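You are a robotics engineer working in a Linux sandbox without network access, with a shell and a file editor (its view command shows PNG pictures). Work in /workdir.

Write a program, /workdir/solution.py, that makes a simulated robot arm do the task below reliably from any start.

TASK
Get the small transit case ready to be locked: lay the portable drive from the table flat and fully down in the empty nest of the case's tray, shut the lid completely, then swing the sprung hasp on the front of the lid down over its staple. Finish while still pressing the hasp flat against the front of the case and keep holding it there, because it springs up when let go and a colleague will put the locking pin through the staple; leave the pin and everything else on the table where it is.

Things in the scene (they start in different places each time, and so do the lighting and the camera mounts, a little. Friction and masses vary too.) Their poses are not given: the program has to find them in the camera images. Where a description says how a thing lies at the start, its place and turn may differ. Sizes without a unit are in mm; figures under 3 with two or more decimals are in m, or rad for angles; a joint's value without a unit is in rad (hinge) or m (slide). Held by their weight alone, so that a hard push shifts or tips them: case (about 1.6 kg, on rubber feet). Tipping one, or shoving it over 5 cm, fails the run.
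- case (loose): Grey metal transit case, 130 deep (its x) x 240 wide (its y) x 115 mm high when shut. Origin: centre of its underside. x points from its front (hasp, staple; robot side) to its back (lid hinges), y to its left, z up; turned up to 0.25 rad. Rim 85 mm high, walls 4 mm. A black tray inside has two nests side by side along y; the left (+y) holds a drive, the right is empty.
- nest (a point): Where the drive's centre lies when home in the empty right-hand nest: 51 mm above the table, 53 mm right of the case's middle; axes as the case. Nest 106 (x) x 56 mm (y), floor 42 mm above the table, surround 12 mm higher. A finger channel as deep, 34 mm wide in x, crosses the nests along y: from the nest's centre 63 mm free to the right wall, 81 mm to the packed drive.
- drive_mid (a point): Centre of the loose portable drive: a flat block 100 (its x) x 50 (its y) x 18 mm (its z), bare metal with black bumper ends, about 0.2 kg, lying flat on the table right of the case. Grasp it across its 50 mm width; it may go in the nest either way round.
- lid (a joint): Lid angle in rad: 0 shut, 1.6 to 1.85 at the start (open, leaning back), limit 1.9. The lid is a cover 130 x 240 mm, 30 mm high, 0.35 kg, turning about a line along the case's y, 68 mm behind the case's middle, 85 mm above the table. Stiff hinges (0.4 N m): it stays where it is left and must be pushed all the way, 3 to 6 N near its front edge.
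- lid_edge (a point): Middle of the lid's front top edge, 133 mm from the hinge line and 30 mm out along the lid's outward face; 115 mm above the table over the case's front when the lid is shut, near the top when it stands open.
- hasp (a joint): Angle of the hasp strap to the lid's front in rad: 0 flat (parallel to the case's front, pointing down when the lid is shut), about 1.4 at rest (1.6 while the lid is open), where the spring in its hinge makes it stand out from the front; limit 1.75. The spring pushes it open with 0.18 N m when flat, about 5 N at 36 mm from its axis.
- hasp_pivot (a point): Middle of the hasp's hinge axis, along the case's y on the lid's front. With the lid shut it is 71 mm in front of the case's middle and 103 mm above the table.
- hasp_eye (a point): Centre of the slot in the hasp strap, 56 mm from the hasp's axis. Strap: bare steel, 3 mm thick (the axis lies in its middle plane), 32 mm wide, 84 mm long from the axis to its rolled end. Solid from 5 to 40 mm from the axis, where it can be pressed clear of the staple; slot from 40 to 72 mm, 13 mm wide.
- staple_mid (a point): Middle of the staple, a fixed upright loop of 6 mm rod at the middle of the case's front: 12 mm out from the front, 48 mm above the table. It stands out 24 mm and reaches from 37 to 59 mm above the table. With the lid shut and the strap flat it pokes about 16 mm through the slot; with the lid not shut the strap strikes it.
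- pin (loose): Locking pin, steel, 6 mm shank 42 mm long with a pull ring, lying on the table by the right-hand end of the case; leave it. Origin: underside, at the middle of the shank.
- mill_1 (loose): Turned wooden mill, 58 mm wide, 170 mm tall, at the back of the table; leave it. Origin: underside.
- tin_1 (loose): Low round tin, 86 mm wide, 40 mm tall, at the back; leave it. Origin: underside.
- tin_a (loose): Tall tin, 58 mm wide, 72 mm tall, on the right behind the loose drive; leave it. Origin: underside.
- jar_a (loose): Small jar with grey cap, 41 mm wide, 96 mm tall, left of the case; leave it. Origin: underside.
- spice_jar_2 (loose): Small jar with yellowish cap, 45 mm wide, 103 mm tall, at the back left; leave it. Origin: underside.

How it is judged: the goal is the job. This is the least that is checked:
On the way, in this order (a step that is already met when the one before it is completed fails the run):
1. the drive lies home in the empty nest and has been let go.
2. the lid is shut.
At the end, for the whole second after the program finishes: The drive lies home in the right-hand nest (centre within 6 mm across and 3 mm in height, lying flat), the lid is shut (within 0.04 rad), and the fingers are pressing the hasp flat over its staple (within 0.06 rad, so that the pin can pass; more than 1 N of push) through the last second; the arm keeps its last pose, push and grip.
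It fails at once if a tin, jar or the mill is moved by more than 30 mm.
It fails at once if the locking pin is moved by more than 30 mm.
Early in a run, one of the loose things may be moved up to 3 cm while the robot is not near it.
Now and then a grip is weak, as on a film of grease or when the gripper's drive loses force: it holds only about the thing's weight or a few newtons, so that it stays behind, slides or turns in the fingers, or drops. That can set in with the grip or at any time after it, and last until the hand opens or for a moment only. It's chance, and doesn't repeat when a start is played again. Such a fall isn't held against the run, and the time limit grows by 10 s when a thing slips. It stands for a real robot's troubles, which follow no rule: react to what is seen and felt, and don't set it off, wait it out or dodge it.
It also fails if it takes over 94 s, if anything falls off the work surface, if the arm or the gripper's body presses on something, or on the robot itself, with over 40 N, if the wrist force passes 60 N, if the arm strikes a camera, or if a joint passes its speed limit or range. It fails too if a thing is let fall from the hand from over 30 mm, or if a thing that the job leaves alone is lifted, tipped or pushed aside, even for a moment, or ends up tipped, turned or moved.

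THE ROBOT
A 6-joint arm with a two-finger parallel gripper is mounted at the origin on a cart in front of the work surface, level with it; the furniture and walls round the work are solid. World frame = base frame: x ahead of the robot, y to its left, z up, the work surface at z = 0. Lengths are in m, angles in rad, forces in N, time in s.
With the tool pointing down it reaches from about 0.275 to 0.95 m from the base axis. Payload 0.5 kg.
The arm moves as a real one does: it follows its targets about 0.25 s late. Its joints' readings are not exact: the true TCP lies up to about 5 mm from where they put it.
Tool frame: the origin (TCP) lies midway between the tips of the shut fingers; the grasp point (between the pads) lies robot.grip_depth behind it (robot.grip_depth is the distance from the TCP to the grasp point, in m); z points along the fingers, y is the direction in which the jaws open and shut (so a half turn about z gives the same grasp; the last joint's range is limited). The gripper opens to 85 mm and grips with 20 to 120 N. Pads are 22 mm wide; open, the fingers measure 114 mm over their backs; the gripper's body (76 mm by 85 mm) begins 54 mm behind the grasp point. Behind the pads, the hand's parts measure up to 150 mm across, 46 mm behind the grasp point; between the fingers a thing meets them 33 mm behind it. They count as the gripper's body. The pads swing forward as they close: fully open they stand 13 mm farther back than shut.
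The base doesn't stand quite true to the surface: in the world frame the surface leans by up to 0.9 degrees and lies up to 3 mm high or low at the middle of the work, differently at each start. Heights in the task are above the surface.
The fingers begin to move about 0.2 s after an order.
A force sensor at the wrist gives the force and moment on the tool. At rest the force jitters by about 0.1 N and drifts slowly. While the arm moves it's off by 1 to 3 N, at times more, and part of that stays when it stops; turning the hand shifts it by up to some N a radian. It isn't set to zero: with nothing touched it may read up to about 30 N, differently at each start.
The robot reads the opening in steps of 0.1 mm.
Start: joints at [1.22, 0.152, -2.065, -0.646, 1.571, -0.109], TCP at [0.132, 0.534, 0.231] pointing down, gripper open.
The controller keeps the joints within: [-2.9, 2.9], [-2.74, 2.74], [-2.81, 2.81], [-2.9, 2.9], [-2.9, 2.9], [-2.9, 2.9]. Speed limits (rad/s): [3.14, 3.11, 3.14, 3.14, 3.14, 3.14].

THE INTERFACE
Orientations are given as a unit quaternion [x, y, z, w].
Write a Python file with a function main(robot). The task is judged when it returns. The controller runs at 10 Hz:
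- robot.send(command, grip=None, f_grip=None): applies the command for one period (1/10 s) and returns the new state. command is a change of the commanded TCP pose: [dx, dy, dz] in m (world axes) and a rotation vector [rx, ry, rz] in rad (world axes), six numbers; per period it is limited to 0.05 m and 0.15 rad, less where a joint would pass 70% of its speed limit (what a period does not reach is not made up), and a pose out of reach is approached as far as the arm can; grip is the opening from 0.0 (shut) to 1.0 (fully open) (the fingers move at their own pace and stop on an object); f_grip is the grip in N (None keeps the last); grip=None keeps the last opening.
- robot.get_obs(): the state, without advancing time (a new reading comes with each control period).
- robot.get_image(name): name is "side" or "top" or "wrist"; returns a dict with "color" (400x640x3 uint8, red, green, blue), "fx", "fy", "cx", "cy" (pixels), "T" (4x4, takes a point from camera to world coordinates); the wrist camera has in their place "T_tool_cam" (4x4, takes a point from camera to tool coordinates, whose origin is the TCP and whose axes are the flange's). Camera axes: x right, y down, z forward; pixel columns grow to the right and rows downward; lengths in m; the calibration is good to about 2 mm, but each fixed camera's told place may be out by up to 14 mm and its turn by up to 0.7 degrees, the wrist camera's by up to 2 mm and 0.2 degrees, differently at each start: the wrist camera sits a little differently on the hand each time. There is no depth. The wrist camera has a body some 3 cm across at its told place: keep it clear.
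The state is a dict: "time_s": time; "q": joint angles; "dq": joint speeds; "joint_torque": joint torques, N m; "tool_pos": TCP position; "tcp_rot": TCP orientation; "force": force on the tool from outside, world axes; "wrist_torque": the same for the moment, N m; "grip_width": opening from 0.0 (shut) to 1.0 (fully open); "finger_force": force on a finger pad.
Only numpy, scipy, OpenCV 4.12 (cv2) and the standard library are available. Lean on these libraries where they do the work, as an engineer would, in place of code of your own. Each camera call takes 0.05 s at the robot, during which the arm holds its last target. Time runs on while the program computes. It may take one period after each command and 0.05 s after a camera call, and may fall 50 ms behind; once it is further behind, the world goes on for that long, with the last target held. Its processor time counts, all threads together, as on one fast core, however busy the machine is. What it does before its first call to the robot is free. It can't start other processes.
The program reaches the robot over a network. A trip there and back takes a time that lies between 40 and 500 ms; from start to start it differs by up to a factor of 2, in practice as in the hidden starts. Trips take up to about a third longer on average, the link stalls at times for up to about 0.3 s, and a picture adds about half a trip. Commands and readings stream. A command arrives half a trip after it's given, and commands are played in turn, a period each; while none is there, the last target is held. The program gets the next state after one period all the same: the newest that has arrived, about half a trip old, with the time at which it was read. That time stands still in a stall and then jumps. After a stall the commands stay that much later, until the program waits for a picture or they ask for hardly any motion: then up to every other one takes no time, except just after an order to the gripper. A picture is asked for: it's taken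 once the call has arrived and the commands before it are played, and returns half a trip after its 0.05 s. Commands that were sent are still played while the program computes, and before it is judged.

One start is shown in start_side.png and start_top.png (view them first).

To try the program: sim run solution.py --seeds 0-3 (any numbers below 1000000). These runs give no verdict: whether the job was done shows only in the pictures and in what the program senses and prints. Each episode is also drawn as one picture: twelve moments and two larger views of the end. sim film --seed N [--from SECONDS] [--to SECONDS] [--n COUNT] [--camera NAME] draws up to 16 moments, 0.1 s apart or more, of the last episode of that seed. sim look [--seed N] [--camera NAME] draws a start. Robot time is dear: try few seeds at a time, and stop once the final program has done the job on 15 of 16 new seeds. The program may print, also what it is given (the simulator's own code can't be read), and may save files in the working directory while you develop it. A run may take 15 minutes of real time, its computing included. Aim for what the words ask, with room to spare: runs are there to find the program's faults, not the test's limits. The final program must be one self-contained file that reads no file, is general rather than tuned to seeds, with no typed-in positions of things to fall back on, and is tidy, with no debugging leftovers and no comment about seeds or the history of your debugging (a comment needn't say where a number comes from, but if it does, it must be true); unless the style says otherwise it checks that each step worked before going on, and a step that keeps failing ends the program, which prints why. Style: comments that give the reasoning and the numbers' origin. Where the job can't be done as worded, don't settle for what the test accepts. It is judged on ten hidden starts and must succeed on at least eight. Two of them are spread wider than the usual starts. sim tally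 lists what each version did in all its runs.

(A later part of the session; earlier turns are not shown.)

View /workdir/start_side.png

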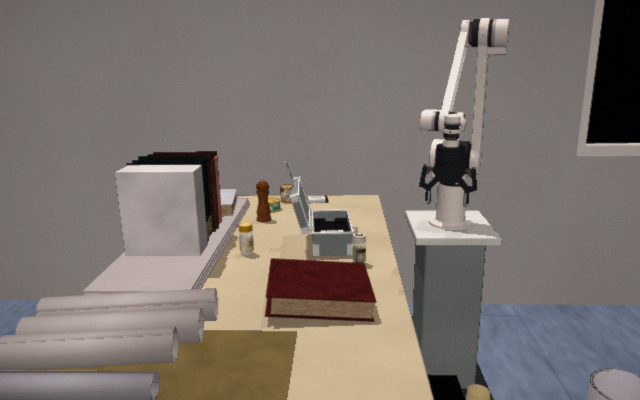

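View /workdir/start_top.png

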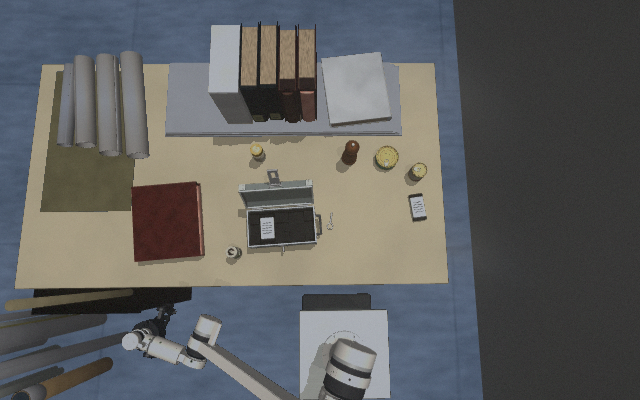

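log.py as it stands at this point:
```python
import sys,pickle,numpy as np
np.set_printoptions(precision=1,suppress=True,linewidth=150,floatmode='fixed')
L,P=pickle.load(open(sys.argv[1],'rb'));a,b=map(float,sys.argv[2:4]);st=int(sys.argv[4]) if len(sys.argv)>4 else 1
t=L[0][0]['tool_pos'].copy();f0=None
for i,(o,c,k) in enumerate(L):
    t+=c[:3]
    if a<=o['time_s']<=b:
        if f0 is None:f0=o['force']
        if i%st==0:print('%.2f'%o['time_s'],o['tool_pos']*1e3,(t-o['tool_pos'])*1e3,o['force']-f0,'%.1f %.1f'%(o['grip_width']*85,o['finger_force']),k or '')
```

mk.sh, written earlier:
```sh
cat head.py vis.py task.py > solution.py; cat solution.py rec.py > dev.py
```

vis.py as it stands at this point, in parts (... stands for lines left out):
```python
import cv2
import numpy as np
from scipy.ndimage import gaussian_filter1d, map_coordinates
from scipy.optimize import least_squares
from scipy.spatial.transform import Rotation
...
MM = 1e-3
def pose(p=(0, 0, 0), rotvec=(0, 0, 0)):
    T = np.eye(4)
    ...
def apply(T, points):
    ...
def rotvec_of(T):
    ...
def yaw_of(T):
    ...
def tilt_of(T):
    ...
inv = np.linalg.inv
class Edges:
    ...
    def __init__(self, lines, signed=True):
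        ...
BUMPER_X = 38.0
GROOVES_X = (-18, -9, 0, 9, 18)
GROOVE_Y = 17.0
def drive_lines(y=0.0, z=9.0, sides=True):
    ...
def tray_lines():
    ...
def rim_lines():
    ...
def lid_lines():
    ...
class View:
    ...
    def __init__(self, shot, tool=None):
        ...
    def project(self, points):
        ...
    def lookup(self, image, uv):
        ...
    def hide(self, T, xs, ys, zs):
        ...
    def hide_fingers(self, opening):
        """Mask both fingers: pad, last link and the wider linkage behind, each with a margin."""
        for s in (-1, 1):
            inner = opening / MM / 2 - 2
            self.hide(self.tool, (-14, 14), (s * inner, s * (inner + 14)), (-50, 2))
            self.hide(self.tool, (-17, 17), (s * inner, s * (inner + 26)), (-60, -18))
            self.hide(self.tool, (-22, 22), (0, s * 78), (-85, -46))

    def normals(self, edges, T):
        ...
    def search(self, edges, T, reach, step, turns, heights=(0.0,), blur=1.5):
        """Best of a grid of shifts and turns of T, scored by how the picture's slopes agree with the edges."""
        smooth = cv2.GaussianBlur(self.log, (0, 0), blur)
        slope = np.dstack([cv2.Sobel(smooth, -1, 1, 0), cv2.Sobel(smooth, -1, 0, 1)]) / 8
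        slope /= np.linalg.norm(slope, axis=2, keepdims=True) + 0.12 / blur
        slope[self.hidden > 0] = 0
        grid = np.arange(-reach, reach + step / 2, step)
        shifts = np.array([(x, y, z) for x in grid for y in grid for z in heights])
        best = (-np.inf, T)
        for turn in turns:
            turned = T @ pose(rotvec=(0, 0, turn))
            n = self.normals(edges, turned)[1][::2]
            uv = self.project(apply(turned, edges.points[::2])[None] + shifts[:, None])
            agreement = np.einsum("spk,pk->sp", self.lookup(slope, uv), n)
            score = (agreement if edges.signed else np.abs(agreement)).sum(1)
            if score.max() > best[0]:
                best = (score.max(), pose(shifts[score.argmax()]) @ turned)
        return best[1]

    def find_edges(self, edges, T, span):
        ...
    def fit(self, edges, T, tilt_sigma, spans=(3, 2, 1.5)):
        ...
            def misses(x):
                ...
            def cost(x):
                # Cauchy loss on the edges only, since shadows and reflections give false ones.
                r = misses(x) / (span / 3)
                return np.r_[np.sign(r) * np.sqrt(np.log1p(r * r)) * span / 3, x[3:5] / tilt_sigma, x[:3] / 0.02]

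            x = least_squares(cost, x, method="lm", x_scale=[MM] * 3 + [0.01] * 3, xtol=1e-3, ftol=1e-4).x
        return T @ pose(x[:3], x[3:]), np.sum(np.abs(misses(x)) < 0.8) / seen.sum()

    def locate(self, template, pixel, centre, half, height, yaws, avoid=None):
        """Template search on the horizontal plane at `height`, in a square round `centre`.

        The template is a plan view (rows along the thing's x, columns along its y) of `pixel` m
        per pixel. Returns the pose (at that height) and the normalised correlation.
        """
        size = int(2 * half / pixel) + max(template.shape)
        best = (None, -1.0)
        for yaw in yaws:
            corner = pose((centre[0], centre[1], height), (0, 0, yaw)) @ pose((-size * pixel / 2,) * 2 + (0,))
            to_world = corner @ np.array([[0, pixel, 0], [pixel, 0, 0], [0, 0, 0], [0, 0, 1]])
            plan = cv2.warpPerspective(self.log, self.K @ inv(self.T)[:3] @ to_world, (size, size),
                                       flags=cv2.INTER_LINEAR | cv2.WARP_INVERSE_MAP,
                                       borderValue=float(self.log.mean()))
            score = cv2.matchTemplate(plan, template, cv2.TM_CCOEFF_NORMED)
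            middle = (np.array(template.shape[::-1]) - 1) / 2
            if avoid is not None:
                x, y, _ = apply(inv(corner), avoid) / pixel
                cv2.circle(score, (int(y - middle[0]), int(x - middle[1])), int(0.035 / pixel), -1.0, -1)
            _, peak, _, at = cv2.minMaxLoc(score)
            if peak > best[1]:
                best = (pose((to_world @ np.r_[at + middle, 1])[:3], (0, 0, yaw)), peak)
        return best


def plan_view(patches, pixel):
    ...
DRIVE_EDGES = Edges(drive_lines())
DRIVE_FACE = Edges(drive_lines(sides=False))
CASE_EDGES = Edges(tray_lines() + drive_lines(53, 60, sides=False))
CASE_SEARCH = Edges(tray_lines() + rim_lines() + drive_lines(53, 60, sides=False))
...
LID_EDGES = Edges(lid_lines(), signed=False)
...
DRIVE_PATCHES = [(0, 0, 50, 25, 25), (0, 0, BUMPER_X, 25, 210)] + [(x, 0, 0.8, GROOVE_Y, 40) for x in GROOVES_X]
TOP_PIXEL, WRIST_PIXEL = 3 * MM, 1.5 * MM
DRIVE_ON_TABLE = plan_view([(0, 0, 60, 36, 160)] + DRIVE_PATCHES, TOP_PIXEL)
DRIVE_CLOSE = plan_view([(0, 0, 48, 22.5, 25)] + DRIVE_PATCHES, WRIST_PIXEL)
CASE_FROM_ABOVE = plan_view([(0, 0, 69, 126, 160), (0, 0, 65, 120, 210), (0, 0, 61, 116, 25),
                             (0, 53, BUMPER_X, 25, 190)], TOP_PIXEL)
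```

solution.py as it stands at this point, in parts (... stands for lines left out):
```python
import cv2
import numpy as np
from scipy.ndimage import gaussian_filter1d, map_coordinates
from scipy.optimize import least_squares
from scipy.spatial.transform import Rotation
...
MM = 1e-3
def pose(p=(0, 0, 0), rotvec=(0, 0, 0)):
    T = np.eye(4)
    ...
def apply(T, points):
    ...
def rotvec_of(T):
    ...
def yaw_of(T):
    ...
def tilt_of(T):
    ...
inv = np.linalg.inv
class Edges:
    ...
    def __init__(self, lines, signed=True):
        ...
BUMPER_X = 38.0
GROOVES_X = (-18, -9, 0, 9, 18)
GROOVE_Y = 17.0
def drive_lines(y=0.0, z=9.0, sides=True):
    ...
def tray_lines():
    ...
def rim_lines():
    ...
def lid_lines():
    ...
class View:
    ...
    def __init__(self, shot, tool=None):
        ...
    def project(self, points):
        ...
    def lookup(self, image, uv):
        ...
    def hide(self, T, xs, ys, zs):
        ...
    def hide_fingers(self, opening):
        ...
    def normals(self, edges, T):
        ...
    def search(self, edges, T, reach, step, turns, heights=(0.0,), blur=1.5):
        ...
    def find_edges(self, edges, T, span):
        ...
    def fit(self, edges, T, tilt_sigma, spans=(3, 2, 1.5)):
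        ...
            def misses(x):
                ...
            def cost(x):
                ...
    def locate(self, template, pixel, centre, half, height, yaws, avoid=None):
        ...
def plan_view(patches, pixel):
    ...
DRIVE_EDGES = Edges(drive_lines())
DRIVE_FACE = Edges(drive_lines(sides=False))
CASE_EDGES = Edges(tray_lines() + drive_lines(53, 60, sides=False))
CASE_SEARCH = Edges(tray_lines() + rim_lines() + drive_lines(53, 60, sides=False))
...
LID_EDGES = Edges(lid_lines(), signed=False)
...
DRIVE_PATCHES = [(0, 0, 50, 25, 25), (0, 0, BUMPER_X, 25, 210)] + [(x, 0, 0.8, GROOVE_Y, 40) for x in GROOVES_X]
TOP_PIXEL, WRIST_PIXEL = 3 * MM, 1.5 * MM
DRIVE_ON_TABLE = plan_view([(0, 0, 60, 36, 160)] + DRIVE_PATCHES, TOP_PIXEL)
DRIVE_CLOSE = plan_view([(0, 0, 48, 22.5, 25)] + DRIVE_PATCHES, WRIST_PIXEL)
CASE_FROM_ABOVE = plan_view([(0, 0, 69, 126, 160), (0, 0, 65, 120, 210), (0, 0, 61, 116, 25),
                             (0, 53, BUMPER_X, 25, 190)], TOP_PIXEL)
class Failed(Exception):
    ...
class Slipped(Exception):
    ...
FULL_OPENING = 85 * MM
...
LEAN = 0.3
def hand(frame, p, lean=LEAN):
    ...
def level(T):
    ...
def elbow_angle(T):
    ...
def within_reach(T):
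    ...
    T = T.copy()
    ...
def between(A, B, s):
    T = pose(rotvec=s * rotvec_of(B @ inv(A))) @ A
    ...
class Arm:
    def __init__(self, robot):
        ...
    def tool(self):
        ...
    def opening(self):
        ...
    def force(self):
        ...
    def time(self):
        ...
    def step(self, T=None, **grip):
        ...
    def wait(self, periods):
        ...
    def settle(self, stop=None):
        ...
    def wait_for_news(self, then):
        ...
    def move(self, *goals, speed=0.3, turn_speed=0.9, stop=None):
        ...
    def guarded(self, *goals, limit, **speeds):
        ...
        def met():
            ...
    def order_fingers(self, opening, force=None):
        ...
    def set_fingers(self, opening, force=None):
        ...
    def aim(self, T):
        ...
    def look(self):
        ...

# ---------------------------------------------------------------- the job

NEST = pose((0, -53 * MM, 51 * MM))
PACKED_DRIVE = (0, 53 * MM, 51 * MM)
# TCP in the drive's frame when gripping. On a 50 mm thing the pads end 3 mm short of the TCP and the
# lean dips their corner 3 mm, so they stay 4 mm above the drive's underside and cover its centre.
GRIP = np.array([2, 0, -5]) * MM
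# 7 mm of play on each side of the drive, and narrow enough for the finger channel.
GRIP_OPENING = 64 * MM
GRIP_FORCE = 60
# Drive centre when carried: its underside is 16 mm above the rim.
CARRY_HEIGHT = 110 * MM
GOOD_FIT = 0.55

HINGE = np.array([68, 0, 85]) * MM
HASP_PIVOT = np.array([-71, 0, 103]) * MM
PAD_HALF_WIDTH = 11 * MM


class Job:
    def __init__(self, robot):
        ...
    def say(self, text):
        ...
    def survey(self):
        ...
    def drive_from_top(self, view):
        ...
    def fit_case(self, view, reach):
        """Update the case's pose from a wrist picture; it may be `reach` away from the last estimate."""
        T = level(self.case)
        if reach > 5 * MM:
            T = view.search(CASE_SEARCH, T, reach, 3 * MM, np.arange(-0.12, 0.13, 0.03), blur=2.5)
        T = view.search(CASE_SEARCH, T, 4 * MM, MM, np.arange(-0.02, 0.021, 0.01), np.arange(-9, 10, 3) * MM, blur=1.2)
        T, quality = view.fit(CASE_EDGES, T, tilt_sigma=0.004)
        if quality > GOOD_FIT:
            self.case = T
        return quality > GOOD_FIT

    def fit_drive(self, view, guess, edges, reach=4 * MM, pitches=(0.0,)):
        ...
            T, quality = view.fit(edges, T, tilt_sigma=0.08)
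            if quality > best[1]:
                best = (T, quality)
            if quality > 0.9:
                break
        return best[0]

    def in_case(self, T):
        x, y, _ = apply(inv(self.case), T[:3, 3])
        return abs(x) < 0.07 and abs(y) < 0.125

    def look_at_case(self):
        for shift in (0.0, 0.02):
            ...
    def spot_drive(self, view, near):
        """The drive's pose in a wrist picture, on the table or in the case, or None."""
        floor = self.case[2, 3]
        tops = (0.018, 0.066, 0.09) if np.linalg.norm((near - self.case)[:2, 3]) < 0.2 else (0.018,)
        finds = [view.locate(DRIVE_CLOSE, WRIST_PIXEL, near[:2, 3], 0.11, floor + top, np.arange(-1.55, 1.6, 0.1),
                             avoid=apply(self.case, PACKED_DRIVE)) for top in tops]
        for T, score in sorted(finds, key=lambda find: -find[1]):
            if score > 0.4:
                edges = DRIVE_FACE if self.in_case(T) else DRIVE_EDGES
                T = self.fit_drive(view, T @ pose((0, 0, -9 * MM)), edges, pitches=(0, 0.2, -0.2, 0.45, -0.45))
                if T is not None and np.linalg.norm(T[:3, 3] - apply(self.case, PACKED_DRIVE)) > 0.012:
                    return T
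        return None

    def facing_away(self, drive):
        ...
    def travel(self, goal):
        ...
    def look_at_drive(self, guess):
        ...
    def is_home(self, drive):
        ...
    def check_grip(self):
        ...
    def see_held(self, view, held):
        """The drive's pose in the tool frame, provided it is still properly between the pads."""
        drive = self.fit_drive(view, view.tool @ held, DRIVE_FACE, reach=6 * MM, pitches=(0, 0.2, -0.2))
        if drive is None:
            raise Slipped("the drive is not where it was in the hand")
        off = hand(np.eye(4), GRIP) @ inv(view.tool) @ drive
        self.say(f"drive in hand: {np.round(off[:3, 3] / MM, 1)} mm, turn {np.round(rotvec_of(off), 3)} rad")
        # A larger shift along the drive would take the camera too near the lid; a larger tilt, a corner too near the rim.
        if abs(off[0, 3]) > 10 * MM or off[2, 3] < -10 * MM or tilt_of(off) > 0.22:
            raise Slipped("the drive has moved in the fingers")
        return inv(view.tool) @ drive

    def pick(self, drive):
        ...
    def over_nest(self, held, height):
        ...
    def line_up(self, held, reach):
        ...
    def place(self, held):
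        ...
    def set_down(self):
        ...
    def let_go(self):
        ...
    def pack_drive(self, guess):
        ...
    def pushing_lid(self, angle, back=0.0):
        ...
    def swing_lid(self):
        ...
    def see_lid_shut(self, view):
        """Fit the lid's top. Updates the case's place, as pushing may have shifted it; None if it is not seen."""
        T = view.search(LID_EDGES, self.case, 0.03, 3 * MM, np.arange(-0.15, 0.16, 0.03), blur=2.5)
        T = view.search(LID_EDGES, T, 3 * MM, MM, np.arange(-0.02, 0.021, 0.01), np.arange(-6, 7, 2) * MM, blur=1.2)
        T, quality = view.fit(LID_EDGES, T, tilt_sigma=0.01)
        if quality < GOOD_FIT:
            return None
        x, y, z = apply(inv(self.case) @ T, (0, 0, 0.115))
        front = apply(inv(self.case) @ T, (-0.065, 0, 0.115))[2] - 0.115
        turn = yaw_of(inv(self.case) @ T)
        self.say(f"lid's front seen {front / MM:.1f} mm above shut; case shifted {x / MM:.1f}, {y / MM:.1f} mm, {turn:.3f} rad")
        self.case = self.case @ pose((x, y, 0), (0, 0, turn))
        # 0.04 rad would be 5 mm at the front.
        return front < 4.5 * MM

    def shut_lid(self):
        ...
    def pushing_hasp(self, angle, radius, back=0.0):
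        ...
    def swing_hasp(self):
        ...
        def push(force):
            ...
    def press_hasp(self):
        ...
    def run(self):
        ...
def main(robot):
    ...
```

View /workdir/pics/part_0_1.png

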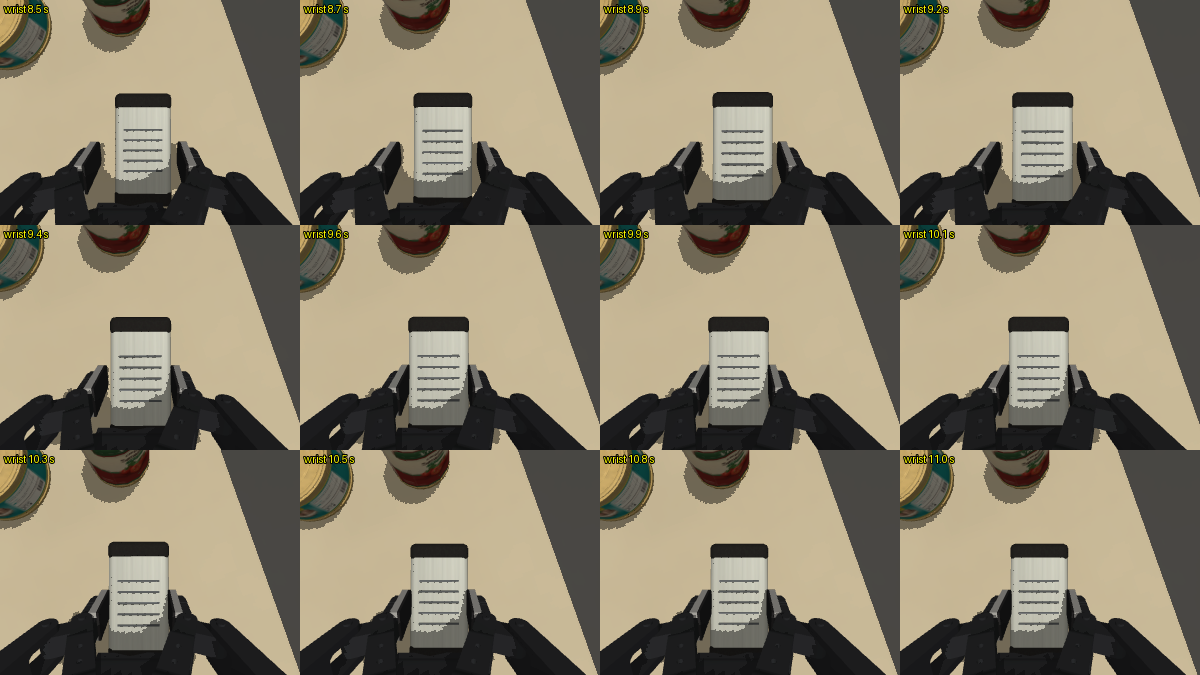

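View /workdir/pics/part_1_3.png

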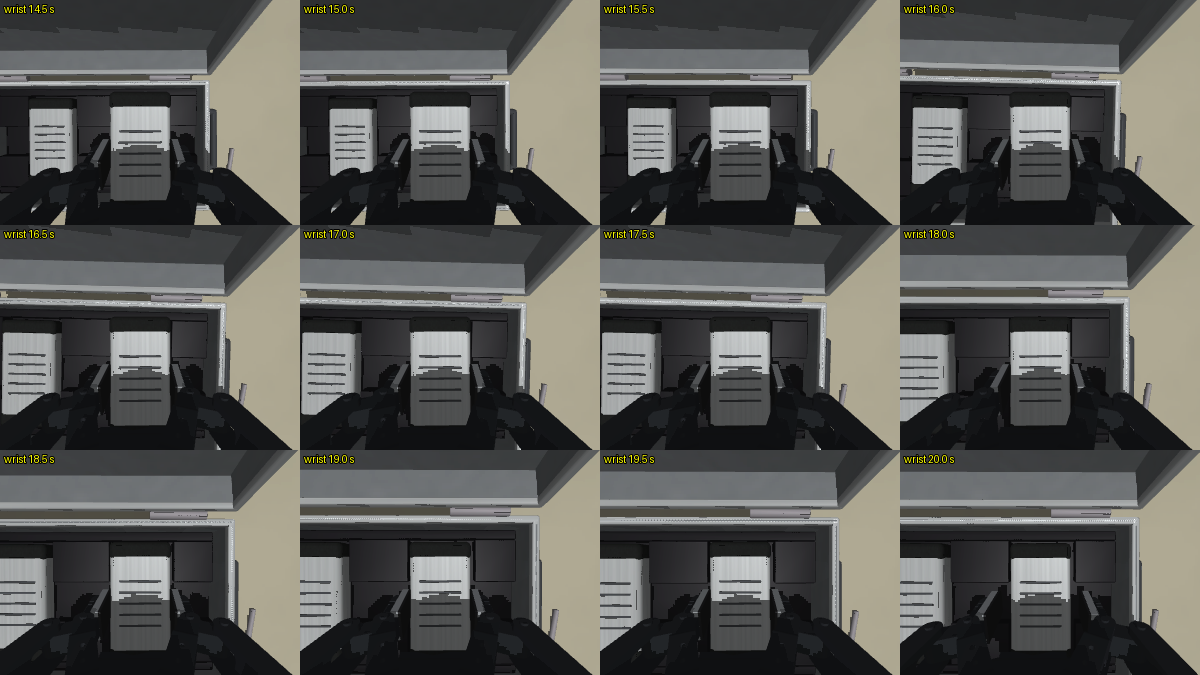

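```bash
cd /workdir; sim run dev.py --seeds 3; sim run dev.py --seeds 11-12; sim run dev.py --seeds 23
```

```text
seed 3: ran (44.48 s, 0.9 s of it while the program computed)
  peaks (forces smoothed over 0.04 s; joint_speed as a share of its limit): {'wrist_N': 18.67, 'joint_speed': 0.31}
  printed:
     11.0 s  drive in hand: [ 0.4  1.  -0.7] mm, turn [0.03 0.01 0.01] rad
     14.7 s  drive in hand: [-0.5  0.6  4. ] mm, turn [0.05 0.17 0.01] rad
     17.2 s  drive in hand: [-0.2  1.1  1.1] mm, turn [0.05 0.1  0.01] rad
     19.7 s  drive set down 1.7 mm above home
     22.4 s  drive from home: [ 1.5  0.  -0.1] mm, tilt 0.025 rad
     33.2 s  lid stopped -3.2 mm above shut
     35.1 s  lid's front seen -2.2 mm above shut; case shifted -1.7, -0.5 mm, -0.012 rad
     43.0 s  hasp on its stop, -1.1 mm from where expected: 11.3 N, of which the spring takes about 6.1
     43.0 s  holding the hasp flat for the pin
    d/r35127.pkl
seed 3 drawn, picture: /workdir/pics/film_8_3.png
1 run
seed 11: ran (43.58 s, 0.89 s of it while the program computed)
  peaks (forces smoothed over 0.04 s; joint_speed as a share of its limit): {'wrist_N': 17.91, 'joint_speed': 0.33}
  printed:
     11.1 s  drive in hand: [ 0.5  0.4 -0.5] mm, turn [0.   0.01 0.  ] rad
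     14.6 s  drive in hand: [ 0.4  0.4 -0.7] mm, turn [0.01 0.01 0.  ] rad
     16.9 s  drive in hand: [ 0.4  0.6 -0.6] mm, turn [ 0.02  0.   -0.  ] rad
     19.7 s  drive set down 0.9 mm above home
     22.4 s  drive from home: [0.8 0.2 1.3] mm, tilt 0.027 rad
     32.5 s  lid stopped 0.2 mm above shut
     34.2 s  lid's front seen -1.8 mm above shut; case shifted 0.2, -0.3 mm, 0.005 rad
     42.2 s  hasp on its stop, -1.1 mm from where expected: 12.4 N, of which the spring takes about 5.2
     42.2 s  holding the hasp flat for the pin
    d/r78030.pkl
seed 12: ran (45.08 s, 0.88 s of it while the program computed)
  peaks (forces smoothed over 0.04 s; joint_speed as a share of its limit): {'wrist_N': 20.77, 'joint_speed': 0.54}
  printed:
     11.6 s  drive in hand: [-0.3  1.1 -0.9] mm, turn [ 0.01  0.01 -0.  ] rad
     15.9 s  drive in hand: [-0.3  1.2 -1.1] mm, turn [ 0.01  0.01 -0.  ] rad
     17.9 s  drive in hand: [-0.3  1.1 -1. ] mm, turn [0.01 0.01 0.  ] rad
     20.5 s  drive set down 0.7 mm above home
     22.9 s  drive from home: [-0.3  0.5  1.3] mm, tilt 0.011 rad
     34.0 s  lid stopped -2.5 mm above shut
     35.9 s  lid's front seen -1.7 mm above shut; case shifted -0.4, 0.1 mm, -0.001 rad
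     43.7 s  hasp on its stop, -0.0 mm from where expected: 13.6 N, of which the spring takes about 5.6
     43.7 s  holding the hasp flat for the pin
    d/r40489.pkl
seed 11 drawn, picture: /workdir/pics/film_10_11.png
seed 12 drawn, picture: /workdir/pics/film_10_12.png
2 run
seed 23: ran (52.1 s, 0.82 s of it while the program computed)
  peaks (forces smoothed over 0.04 s; joint_speed as a share of its limit): {'wrist_N': 21.04, 'joint_speed': 0.3}
  printed:
     10.5 s  trying again: the fingers are 36.8 mm apart
     19.2 s  drive in hand: [ 0.6  0.7 -0.4] mm, turn [0.   0.01 0.  ] rad
     22.7 s  drive in hand: [ 0.6  0.7 -0.4] mm, turn [0.   0.01 0.  ] rad
     24.7 s  drive in hand: [ 0.5  0.6 -0.4] mm, turn [0.   0.01 0.  ] rad
     27.3 s  drive set down 1.0 mm above home
     29.9 s  drive from home: [0.2 0.3 2.3] mm, tilt 0.018 rad
     40.7 s  lid stopped -1.9 mm above shut
     42.6 s  lid's front seen -1.1 mm above shut; case shifted -0.3, -0.0 mm, -0.001 rad
     50.7 s  hasp on its stop, -1.4 mm from where expected: 14.4 N, of which the spring takes about 5.6
     50.7 s  holding the hasp flat for the pin
    d/r63407.pkl
seed 23 drawn, picture: /workdir/pics/film_11_23.png
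1 run
```

```bash
cd /workdir; python3 log.py d/r63407.pkl 9 13; python3 - <<'E'
import pickle,cv2,numpy as np
R=[]
for f in ('35127','78030','40489','63407'):
    L,P=pickle.load(open(f'd/r{f}.pkl','rb'))
    R.append(np.hstack([P[i][1]['color'][:,:,::-1] for i in (1,-3,-2)]))
cv2.imwrite('m.png',np.vstack(R))
E
```

View /workdir/m.png

```text
9.01 [ 560.8 -211.3   11.5] [-0.1 -0.6 -1.9] [0.0 0.0 0.0] 64.0 0.0 
9.11 [ 560.9 -211.4   10.9] [-0.2 -0.5 -1.3] [-0.2  0.4  0.4] 64.0 0.0 
9.21 [ 561.0 -211.4   10.7] [-0.2 -0.5 -1.1] [-0.5  0.5  0.2] 64.0 0.0 
9.30 [ 561.0 -211.4   10.6] [-0.3 -0.5 -1.0] [-0.5  0.2  0.3] 64.0 0.0 {'grip': 0.0, 'f_grip': 60}
9.40 [ 561.0 -211.4   10.4] [-0.2 -0.5 -0.9] [-0.3  0.3  0.2] 64.0 0.0 
9.51 [ 561.0 -211.4   10.4] [-0.2 -0.5 -0.8] [-0.4  0.2  0.3] 64.0 0.0 
9.62 [ 560.9 -211.4   10.3] [-0.2 -0.5 -0.7] [-0.3  0.2  0.1] 50.9 0.0 
9.71 [ 561.6 -211.7   10.9] [-0.8 -0.2 -1.3] [-0.9  0.5  0.1] 47.9 64.5 
9.81 [ 561.6 -211.7   10.9] [-0.8 -0.2 -1.3] [-0.8  0.3 -0.1] 47.9 64.5 
9.92 [ 561.5 -211.6   10.7] [-0.7 -0.3  0.9] [-0.5  0.0 -0.7] 49.1 21.0 
10.00 [ 561.5 -211.6   10.7] [-0.7 -0.3  4.9] [-0.3  0.5  0.4] 49.3 15.0 
10.11 [ 561.4 -211.5   10.5] [-0.7 -0.4 11.0] [0.6 0.4 1.6] 49.3 14.6 
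10.21 [ 560.8 -211.3    9.9] [-0.0 -0.6 15.6] [ 0.5 -0.1  0.4] 49.3 14.6 
10.31 [ 561.1 -211.4   12.6] [-0.3 -0.5 15.0] [-0.7 -0.3 -1.1] 49.3 12.6 
10.41 [ 562.4 -212.0   19.1] [-1.7  0.1  8.5] [-0.4  0.7 -0.3] 49.1 6.5 
10.51 [ 562.5 -212.1   24.3] [-1.7  0.2  3.3] [-0.4  0.5  1.1] 36.8 0.0 
10.60 [ 562.1 -211.9   26.8] [-1.3  0.0  0.7] [0.1 0.2 0.2] 22.3 0.0 
10.65 [ 561.8 -211.8   27.4] [-1.1 -0.1  0.2] [-0.7  0.3  0.3] 14.3 0.0 
10.65 [ 561.8 -211.8   27.4] [-1.1 -0.1  0.2] [-0.7  0.3  0.3] 14.3 0.0 
10.91 [ 561.0 -211.4   27.8] [-0.2 -0.4 -0.3] [-0.6  0.1 -0.0] 0.0 0.0 
11.01 [ 560.9 -211.4   28.0] [-0.2 -0.5  2.9] [-0.6  0.2  0.3] 0.0 0.0 
11.11 [ 560.9 -211.4   28.1] [-0.2 -0.5  9.5] [-0.4 -0.0 -0.0] 0.0 0.0 
11.21 [ 560.8 -211.4   28.3] [-0.1 -0.5 15.9] [-0.3  0.1 -0.0] 0.0 0.0 
11.31 [ 560.7 -211.3   29.8] [ 0.1 -0.6 17.7] [-0.6  0.5  0.3] 0.0 0.0 
11.40 [ 560.7 -211.3   33.5] [ 0.1 -0.6 14.1] [-0.1  0.9 -0.3] 0.0 0.0 {'grip': 0.7529411764705882, 'f_grip': None}
11.52 [ 561.1 -211.5   40.3] [-0.3 -0.4  7.3] [ 0.2 -0.1  1.2] 0.0 0.0 
11.61 [ 561.4 -211.6   44.8] [-0.6 -0.3  2.8] [-0.5 -0.4  0.9] 0.0 0.0 
11.71 [ 561.3 -211.6   47.1] [-0.6 -0.3  0.5] [-0.3  0.5  0.5] 5.9 0.0 
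11.81 [ 561.0 -211.5   47.6] [-0.3 -0.4  0.0] [-0.0  0.4  0.3] 20.7 0.0 
11.91 [ 560.8 -211.4   47.6] [-0.1 -0.5 -0.1] [-0.1  0.1  0.3] 35.6 0.0 
12.02 [ 560.8 -211.4   47.8] [-0.1 -0.5 -0.2] [-0.5  0.4  0.1] 51.6 0.0 
12.11 [ 560.8 -211.4   47.9] [-0.1 -0.5 -0.4] [-0.1  0.3  0.6] 63.5 0.0 
12.22 [ 560.9 -211.4   48.1] [-0.1 -0.5 -0.5] [-0.5  0.2  0.2] 64.0 0.0 
12.31 [ 560.9 -211.4   48.1] [-0.2 -0.5 -0.6] [-0.3  0.2  0.1] 64.0 0.0 
12.41 [ 560.9 -211.4   48.2] [-0.2 -0.5  4.0] [-0.3  0.1  0.1] 64.0 0.0 
12.51 [ 560.9 -211.4   48.2] [-0.2 -0.5 13.2] [-0.5  0.4  0.3] 64.0 0.0 
12.62 [ 560.9 -211.4   48.5] [-0.1 -0.5 26.7] [-0.2  0.1 -0.2] 64.0 0.0 
12.71 [ 560.6 -211.3   50.5] [ 0.2 -0.6 38.5] [ 0.0 -0.4  0.5] 64.0 0.0 
12.78 [ 560.5 -211.2   54.4] [ 0.3 -0.7 48.4] [-0.7 -0.9  0.5] 64.0 0.0 
12.78 [ 560.5 -211.2   54.4] [ 0.3 -0.7 57.6] [-0.7 -0.9  0.5] 64.0 0.0
```

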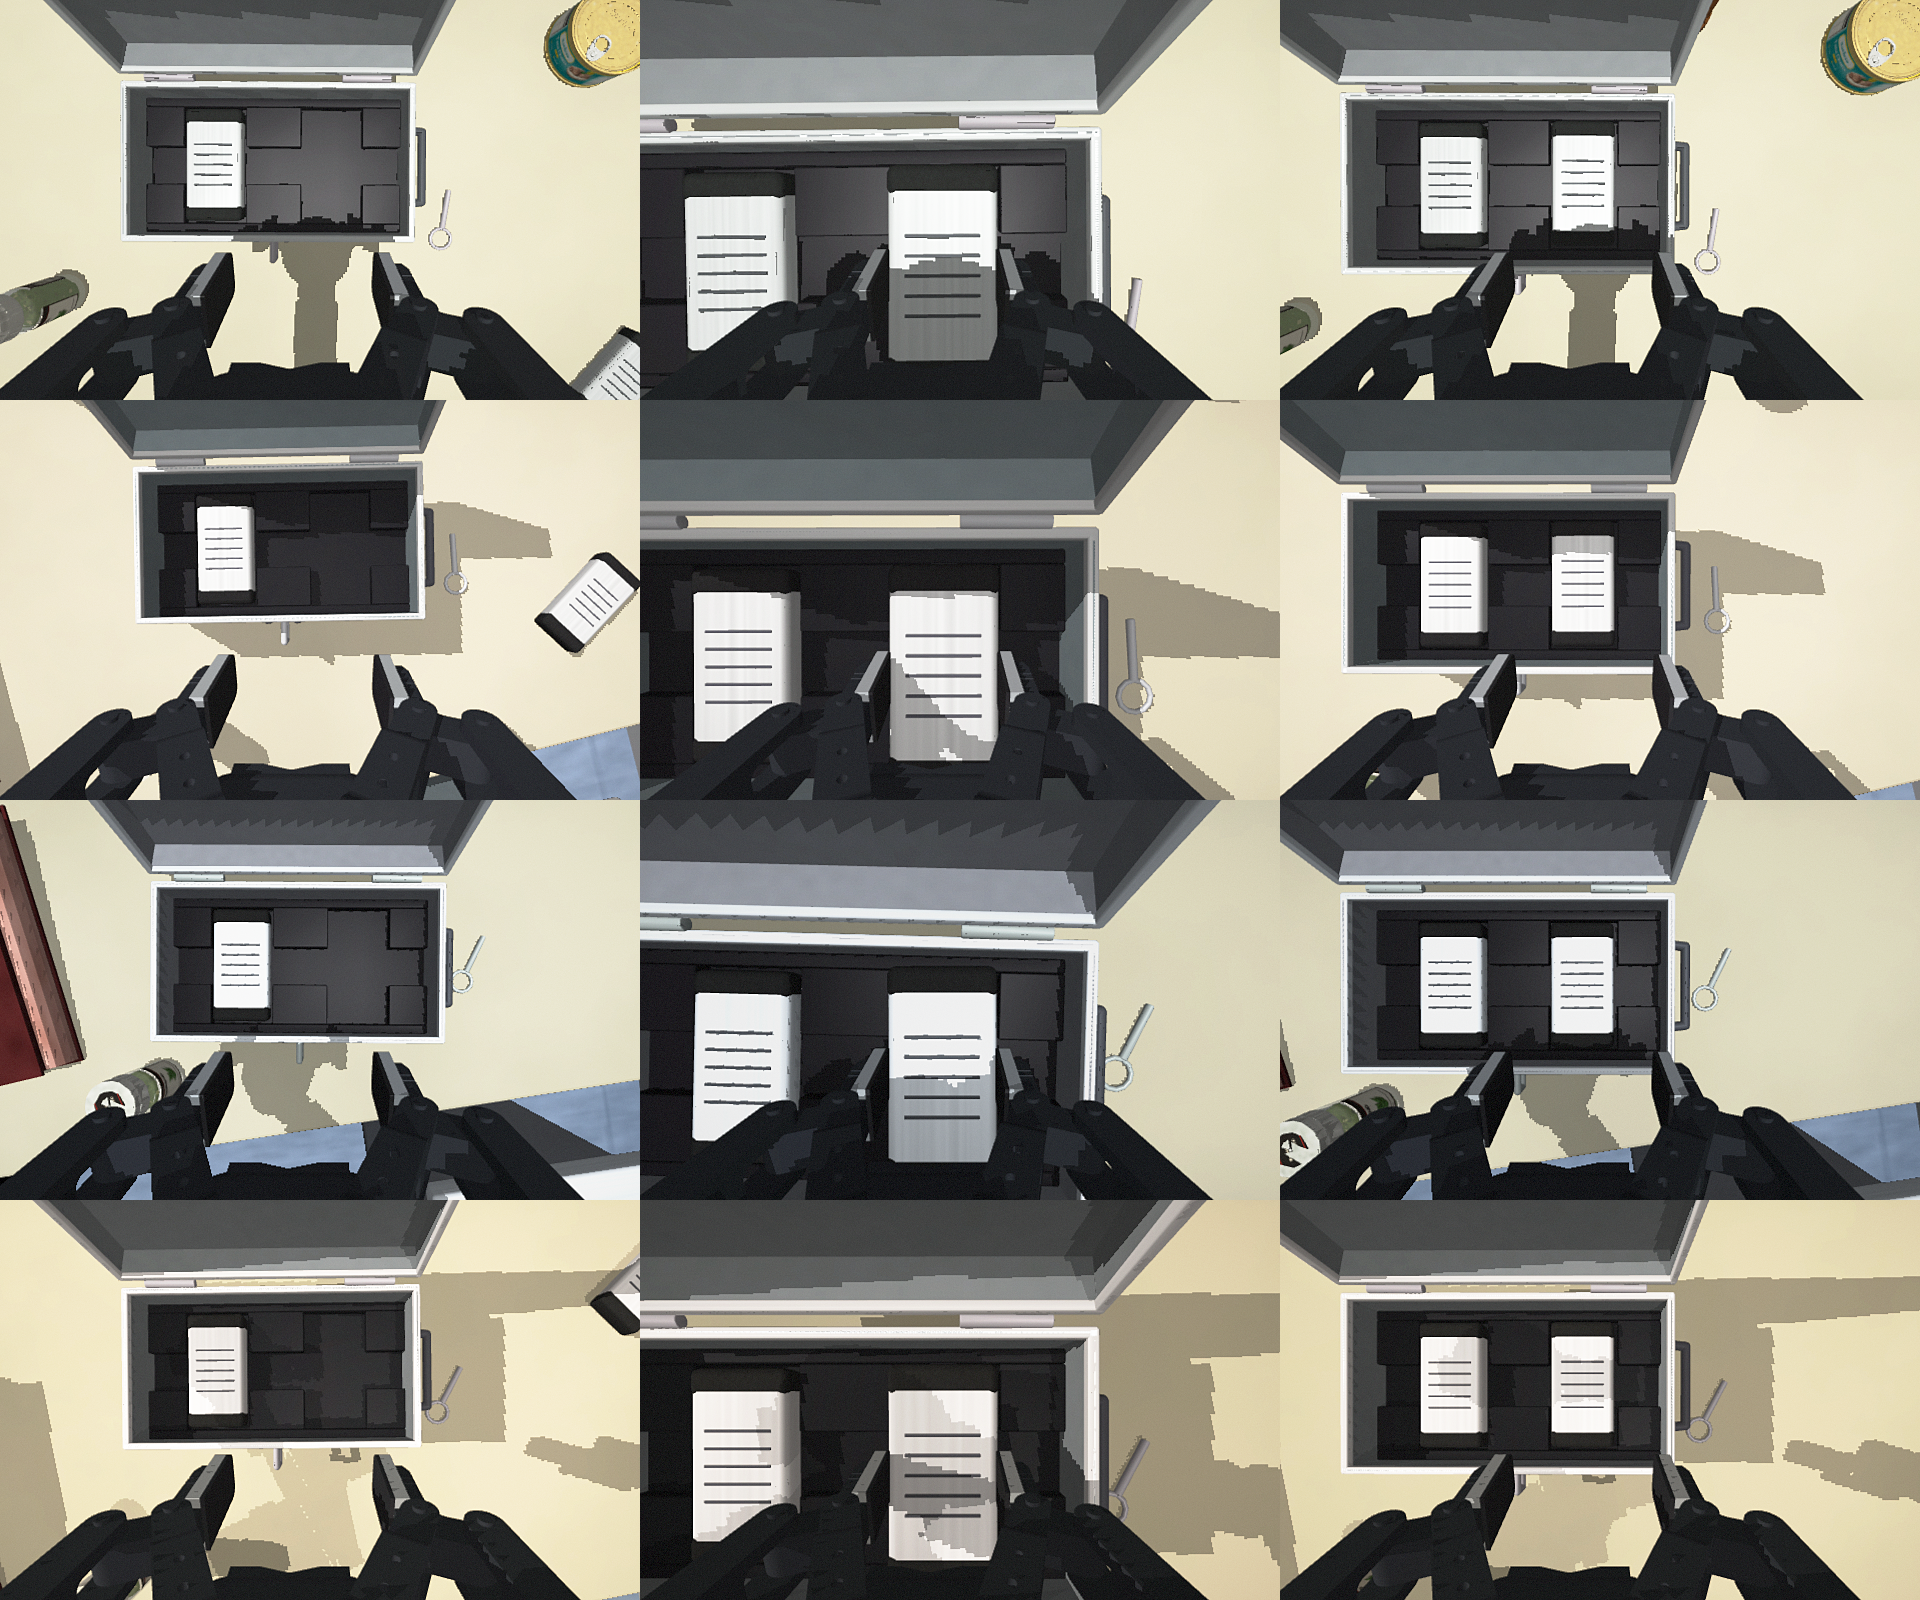

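```bash
cd /workdir; cat > replay.py <<'E'
import sys,pickle,glob,time
import solution as S
from solution import *
np.set_printoptions(precision=1,suppress=True,linewidth=170,floatmode='fixed')
class Fake:
    def __init__(s,P): s.P=P
    def get_obs(s): return s.P[0][2]
    def get_image(s,n): return s.P[0][1]
def views(P):
    for n,c,o in P:
        if n=='wrist':
            v=View(c,pose(o['tool_pos'],Rotation.from_quat(o['tcp_rot']).as_rotvec()));v.hide_fingers(o['grip_width']*.085);yield v,o
ofit=View.fit;Q=[]
def fit(s,*a,**k):
    r=ofit(s,*a,**k);Q.append(round(float(r[1]),2));return r
View.fit=fit
if __name__=='__main__':
  for f in sys.argv[1:] or sorted(glob.glob('d/r*.pkl')):
    L,P=pickle.load(open(f,'rb'));J=Job(Fake(P));J.say=lambda t:None;J.survey();print(f);c0=None
    held=inv(hand(np.eye(4),GRIP))
    for v,o in views(P):
        if o['grip_width']<.3:continue
        Q.clear();msg='';t=time.time()
        if o['grip_width']<.65:
            try:
                held=J.see_held(v,held);off=hand(np.eye(4),GRIP)@held;msg=f'held {off[:3,3]*1e3} {rotvec_of(off)*1e3} {Q}';Q.clear()
            except Slipped as e: msg=str(e)
            v.hide(v.tool@held,(-53,53),(-28,28),(-9,9))
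        if J.in_case(v.T):
            ok=J.fit_case(v,.06 if c0 is None else .04 if v.tool[2,3]>.1 else .004)
            if c0 is None:c0=level(J.case)
            X=inv(c0)@J.case;print('  case',X[:3,3]*1e3,rotvec_of(X)*1e3,Q,'tool yaw %.0f'%(1e3*yaw_of(inv(c0)@v.tool)),msg,'%.2f'%(time.time()-t))
        elif msg:print('      ',msg)
E
python3 replay.py
```

```text
d/r35127.pkl
  case [0.0 0.0 0.0] [ 1.3 -1.8  0.0] [0.96] tool yaw 3  0.19
       held [ 0.5  1.0 -0.8] [22.2 -1.4  4.6] [0.98]
  case [-0.0 -0.1  0.7] [0.3 0.5 0.3] [0.95] tool yaw -6 held [-0.4  0.6  3.9] [ 49.2 162.4   9.9] [0.88, 0.93] 0.15
  case [0.1 0.0 0.5] [ 2.0 -0.3  0.3] [0.93] tool yaw -13 held [-0.2  1.1  1.0] [54.4 92.4  4.8] [0.98] 0.06
  case [0.0 0.1 0.3] [ 2.2 -2.4 -0.0] [0.97] tool yaw 0  0.10
d/r40489.pkl
  case [-0.0  0.0  0.0] [-2.5 -2.6 -0.0] [0.99] tool yaw 5  0.18
       held [-0.3  1.2 -1.0] [ 9.6  9.4 -0.6] [0.95]
  case [ 1.3 -0.3  1.7] [-2.6 -0.4 23.7] [0.68] tool yaw 1 held [-0.3  1.2 -1.2] [ 9.3  6.4 -0.7] [1.0] 0.13
  case [-0.0  0.2  0.9] [-2.2 -0.4  0.8] [0.99] tool yaw 26 held [-0.3  1.2 -1.1] [10.8  5.3  0.3] [1.0] 0.06
  case [0.0 0.1 0.5] [-3.1 -2.2  1.9] [0.99] tool yaw 1  0.11
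d/r52672.pkl
  case [0.0 0.0 0.0] [ 2.1  0.4 -0.0] [1.0] tool yaw 2  0.17
       held [-0.1  0.5 -0.9] [-5.4 -4.5  2.0] [1.0]
  case [ 1.4 -0.2  1.3] [-0.3  0.6 24.3] [0.67] tool yaw -2 held [-0.0  0.5 -1.0] [-7.1 -5.3  0.7] [1.0] 0.13
  case [0.1 0.7 0.8] [4.7 0.5 0.6] [0.96] tool yaw 23 held [ 0.0  0.4 -1.0] [ -9.5 -13.1   1.8] [1.0] 0.06
  case [-0.0  0.2  0.5] [1.3 0.3 0.8] [0.98] tool yaw 1  0.10
d/r63407.pkl
  case [0.0 0.0 0.0] [-3.9  0.1  0.0] [0.99] tool yaw -10  0.17
       held [ 0.5  0.7 -0.4] [ 0.1 15.9  0.4] [1.0]
  case [0.0 0.3 0.9] [-4.7  2.0  0.4] [0.96] tool yaw 0 held [ 0.6  0.6 -0.4] [-0.1  4.5  2.5] [1.0] 0.12
  case [0.2 0.5 1.1] [-4.3  1.0  0.7] [0.99] tool yaw 1 held [ 0.6  0.6 -0.4] [-8.1 11.2  1.6] [1.0] 0.06
  case [-0.1  0.2  0.5] [-4.3  0.3  0.9] [0.97] tool yaw 1  0.10
d/r78030.pkl
  case [0.0 0.0 0.0] [-4.1  0.3  0.0] [1.0] tool yaw -17  0.17
       held [ 0.4  0.4 -0.3] [-1.3  8.1  0.3] [1.0]
  case [0.2 0.5 0.7] [-4.5  1.7  1.1] [0.9] tool yaw 1 held [ 0.4  0.4 -0.6] [ 2.3 10.1  2.2] [1.0] 0.12
  case [0.3 0.8 0.5] [-2.8  0.4  1.5] [0.98] tool yaw 0 held [ 0.4  0.4 -0.7] [7.9 9.8 1.4] [1.0] 0.06
  case [0.2 0.4 0.1] [-4.3  0.8  2.6] [1.0] tool yaw 1  0.09
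```

```bash
cd /workdir; cat > ed.py <<'E'
def rep(s,a,b):
    assert s.count(a)==1,a
    return s.replace(a,b)
def span(s,a,b,new):
    i=s.index(a);j=s.index(b,i);return s[:i]+new+s[j:]
E
python3 - <<'E'
from ed import *
s=open('vis.py').read()
s=rep(s,'''            self.hide(self.tool, (-22, 22), (0, s * 78), (-85, -46))
''','''            self.hide(self.tool, (-22, 22), (s * (inner - 8), s * 78), (-80, -46))
        self.hide(self.tool, (-38, 38), (-43, 43), (-120, -102))
''')
s=rep(s,'Mask both fingers: pad, last link and the wider linkage behind, each with a margin.','Mask the hand: for each finger its pad, last link and the wider linkage behind, then the palm.')
s=rep(s,'''"""Best of a grid of shifts and turns of T, scored by how the picture's slopes agree with the edges."""''',
'''"""Score a grid of shifts and turns of T by how the picture's slopes agree with the edges.

        Returns the best pose for each turn, the best of them first.
        """''')
s=rep(s,'''        best = (-np.inf, T)
        for turn''','''        finds = []
        for turn''')
s=rep(s,'''            if score.max() > best[0]:
                best = (score.max(), pose(shifts[score.argmax()]) @ turned)
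        return best[1]
''','''            finds.append((score.max(), pose(shifts[score.argmax()]) @ turned))
        return [T for _, T in sorted(finds, key=lambda find: -find[0])]
''')
s=rep(s,'    def locate(','''    def best_fit(self, edges, starts, tilt_sigma):
        """Fit from each start in turn, since parallel edges give false minima. None if nothing fits.

        Right fits have about nine edge points in ten agreeing or more, false ones about two in three.
        """
        best, best_quality = None, 0.65
        for start in starts:
            T, quality = self.fit(edges, start, tilt_sigma)
            if quality > best_quality:
                best, best_quality = T, quality
            if quality > 0.93:
                break
        return best

    def starts_near(self, edges, T, reach):
        """T itself, then the likeliest poses of the case within `reach` of it, worked out only as needed."""
        yield T
        rough = [T]
        if reach > 5 * MM:
            rough = self.search(edges, T, reach, 3 * MM, np.arange(-0.15, 0.16, 0.03), blur=2.5)[:4]
        for T in rough:
            yield self.search(edges, T, 4 * MM, MM, np.arange(-0.02, 0.021, 0.01), np.arange(-9, 10, 3) * MM, blur=1.2)[0]

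    def locate(''')
open('vis.py','w').write(s)
s=open('task.py').read()
s=span(s,'        T = level(self.case)\n        if reach','    def in_case(','''        T = view.best_fit(CASE_EDGES, view.starts_near(CASE_SEARCH, level(self.case), reach), tilt_sigma=0.004)
        if T is not None:
            self.case = T
        return T is not None

    def fit_drive(self, view, guess, edges, reach, pitches):
        """The drive's pose near `guess`, or None."""
        def starts():
            yield guess
            for pitch in pitches:
                yield from view.search(edges, guess @ pose(rotvec=(0, pitch, 0)), reach, MM, (-0.06, -0.03, 0, 0.03, 0.06),
                                       np.arange(-12, 13, 3) * MM, blur=1.0)[:2]

        return view.best_fit(edges, starts(), tilt_sigma=0.08)

''')
s=rep(s,"edges, pitches=(0, 0.2, -0.2, 0.45, -0.45))","edges, 4 * MM, (0, 0.2, -0.2, 0.45, -0.45))")
s=rep(s,"DRIVE_FACE, reach=6 * MM, pitches=(0, 0.2, -0.2))","DRIVE_FACE, 7 * MM, (0, 0.15, -0.15))")
s=span(s,'        T = view.search(LID_EDGES, self.case','            return None\n','''        T = view.best_fit(LID_EDGES, view.starts_near(LID_EDGES, self.case, 0.03), tilt_sigma=0.01)
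        if T is None:
''')
s=rep(s,"GOOD_FIT = 0.55\n","")
s=rep(s,"GRIP = np.array([2, 0, -5])","GRIP = np.array([1, 0, -5])")
open('task.py','w').write(s)
E
sh mk.sh; python3 replay.py
cat > stress.py <<'E'
from replay import *
rng=np.random.default_rng(0)
for f in sorted(glob.glob('d/r*.pkl')):
    L,P=pickle.load(open(f,'rb'));J=Job(Fake(P));J.say=lambda t:None;J.survey();V=list(views(P))
    J.fit_case(V[0][0],.06);c0=J.case.copy();E=[]
    for k in range(8):
        J.case=c0@pose(np.r_[rng.uniform(-.05,.05,2),rng.uniform(-.008,.008)],(0,0,rng.uniform(-.1,.1)));ok=J.fit_case(V[0][0],.06);X=inv(c0)@J.case;E.append(np.r_[abs(X[:3,3]),abs(yaw_of(X))])
    print(f,'case',np.max(E,0)*1e3,end=' ');E=[];Q.clear()
    v=V[-1][0];J.case=c0.copy();r=J.see_lid_shut(v);c1=J.case.copy();print('lidQ',Q,end=' ')
    for k in range(6):
        J.case=c0@pose(np.r_[rng.uniform(-.025,.025,2),0],(0,0,rng.uniform(-.1,.1)));r=J.see_lid_shut(v);X=inv(c1)@J.case;E.append(np.r_[abs(X[:2,3]),abs(yaw_of(X)),1e-3*(r!=True)])
    print(np.max(E,0)*1e3,end=' ');E=[];J.case=c0
    for v,o in V:
        if .5<o['grip_width']<.65:
          try:
            h=J.see_held(v,inv(hand(np.eye(4),GRIP)))
            for k in range(4):
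                g=J.see_held(v,h@pose(rng.uniform(-.006,.006,3)*[1,.3,1],(0,rng.uniform(-.2,.2),0)));X=inv(h)@g;E.append(np.r_[abs(X[:3,3]),tilt_of(X)])
          except Slipped as e:print(e)
    print('held',np.max(E,0)*1e3)
E
python3 stress.py
```

```text
d/r35127.pkl
  case [0.0 0.0 0.0] [ 1.3 -1.8  0.0] [0.55, 0.96] tool yaw 3  0.27
       held [-0.5  0.9 -0.8] [ 7.7 -4.5  5.7] [0.99]
  case [-0.0 -0.1  0.6] [0.7 0.4 0.3] [0.95] tool yaw -6 held [-0.5  0.9 -0.7] [13.5 -5.4  4.7] [0.96] 0.01
  case [0.1 0.0 0.5] [ 2.0 -0.3  0.3] [0.93, 0.93] tool yaw -13 held [-0.5  0.9 -0.8] [12.1 -4.7  3.9] [0.99] 0.05
  case [0.0 0.1 0.3] [ 2.2 -2.4 -0.0] [0.97] tool yaw 0  0.01
d/r40489.pkl
  case [-0.0  0.0  0.0] [-2.5 -2.6 -0.0] [0.53, 0.99] tool yaw 5  0.27
       held [-1.3  1.1 -1.1] [0.0 6.1 1.0] [0.98]
  case [-0.2  0.2  0.8] [-3.0  1.1  0.3] [0.97] tool yaw 1 held [-1.3  1.0 -1.1] [-2.8  6.1  2.2] [1.0] 0.02
  case [-0.0  0.2  1.0] [-2.1 -0.3  0.9] [0.98] tool yaw 26 held [-1.2  1.0 -1.0] [2.1 5.5 1.4] [1.0] 0.01
  case [0.0 0.1 0.5] [-3.0 -2.1  1.8] [0.99] tool yaw 1  0.01
d/r52672.pkl
  case [0.0 0.0 0.0] [ 2.1  0.4 -0.0] [0.38, 1.0] tool yaw 2  0.26
       held [-1.0  0.6 -1.2] [  8.3 -11.0   0.9] [1.0]
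  case [0.0 0.4 0.6] [0.9 1.0 0.7] [0.96] tool yaw -2 held [-1.0  0.6 -1.1] [15.2 -8.1  0.2] [1.0] 0.01
  case [0.1 0.7 0.8] [4.5 0.5 0.5] [0.96] tool yaw 23 held [-1.0  0.6 -1.2] [ 8.7 -7.5  1.4] [0.99] 0.01
  case [-0.0  0.2  0.5] [1.3 0.3 0.8] [0.99] tool yaw 1  0.01
d/r63407.pkl
  case [0.0 0.0 0.0] [-3.9  0.1  0.0] [0.52, 0.99] tool yaw -10  0.26
       held [-0.3  0.6 -0.5] [ 0.8 -2.9  1.4] [1.0]
  case [-0.0  0.3  0.9] [-4.8  2.0  0.2] [0.95] tool yaw 0 held [-0.3  0.6 -0.5] [-3.3 -2.8  2.3] [1.0] 0.02
  case [0.2 0.5 1.0] [-4.0  1.0  0.8] [0.98] tool yaw 1 held [-0.3  0.6 -0.5] [-4.1 -2.4  1.4] [1.0] 0.01
  case [-0.1  0.2  0.5] [-4.2  0.1  0.8] [0.97] tool yaw 1  0.01
d/r78030.pkl
  case [0.0 0.0 0.0] [-4.1  0.3  0.0] [0.19, 1.0] tool yaw -17  0.26
       held [-0.5  0.3 -0.7] [-5.5 -3.6  4.0] [1.0]
  case [0.2 0.5 0.7] [-4.7  1.8  1.4] [0.9, 0.9, 0.9, 0.9, 0.64] tool yaw 1 held [-0.5  0.3 -0.7] [-7.4 -5.6  4.2] [1.0] 0.32
  case [0.3 0.8 0.5] [-2.8  0.4  1.5] [0.98] tool yaw 0 held [-0.5  0.3 -0.7] [-8.3 -5.4  4.2] [1.0] 0.01
  case [0.2 0.4 0.1] [-4.3  0.9  2.6] [1.0] tool yaw 1  0.01
d/r35127.pkl case [0.0 0.0 0.0 0.1] lidQ [0.98] [0.0 0.0 0.1 0.0] held [0.1 0.1 0.2 6.9]
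d/r40489.pkl case [0.0 0.0 0.0 0.1] lidQ [0.93, 0.93, 0.93, 0.93, 0.93] [0.0 0.0 0.2 0.0] held [0.1 0.1 0.3 8.5]
d/r52672.pkl case [0.0 0.0 0.0 0.1] lidQ [0.96] [0.0 0.1 0.2 0.0] held [ 0.1  0.1  0.2 20.8]
d/r63407.pkl case [0.0 0.0 0.0 0.1] lidQ [0.95] [0.0 0.0 0.2 0.0] held [0.1 0.0 0.2 5.5]
d/r78030.pkl case [0.0 0.0 0.0 0.1] lidQ [0.8, 0.8, 0.79, 0.8, 0.86] [0.0 0.6 0.8 0.0] held [0.1 0.0 0.2 5.9]
```

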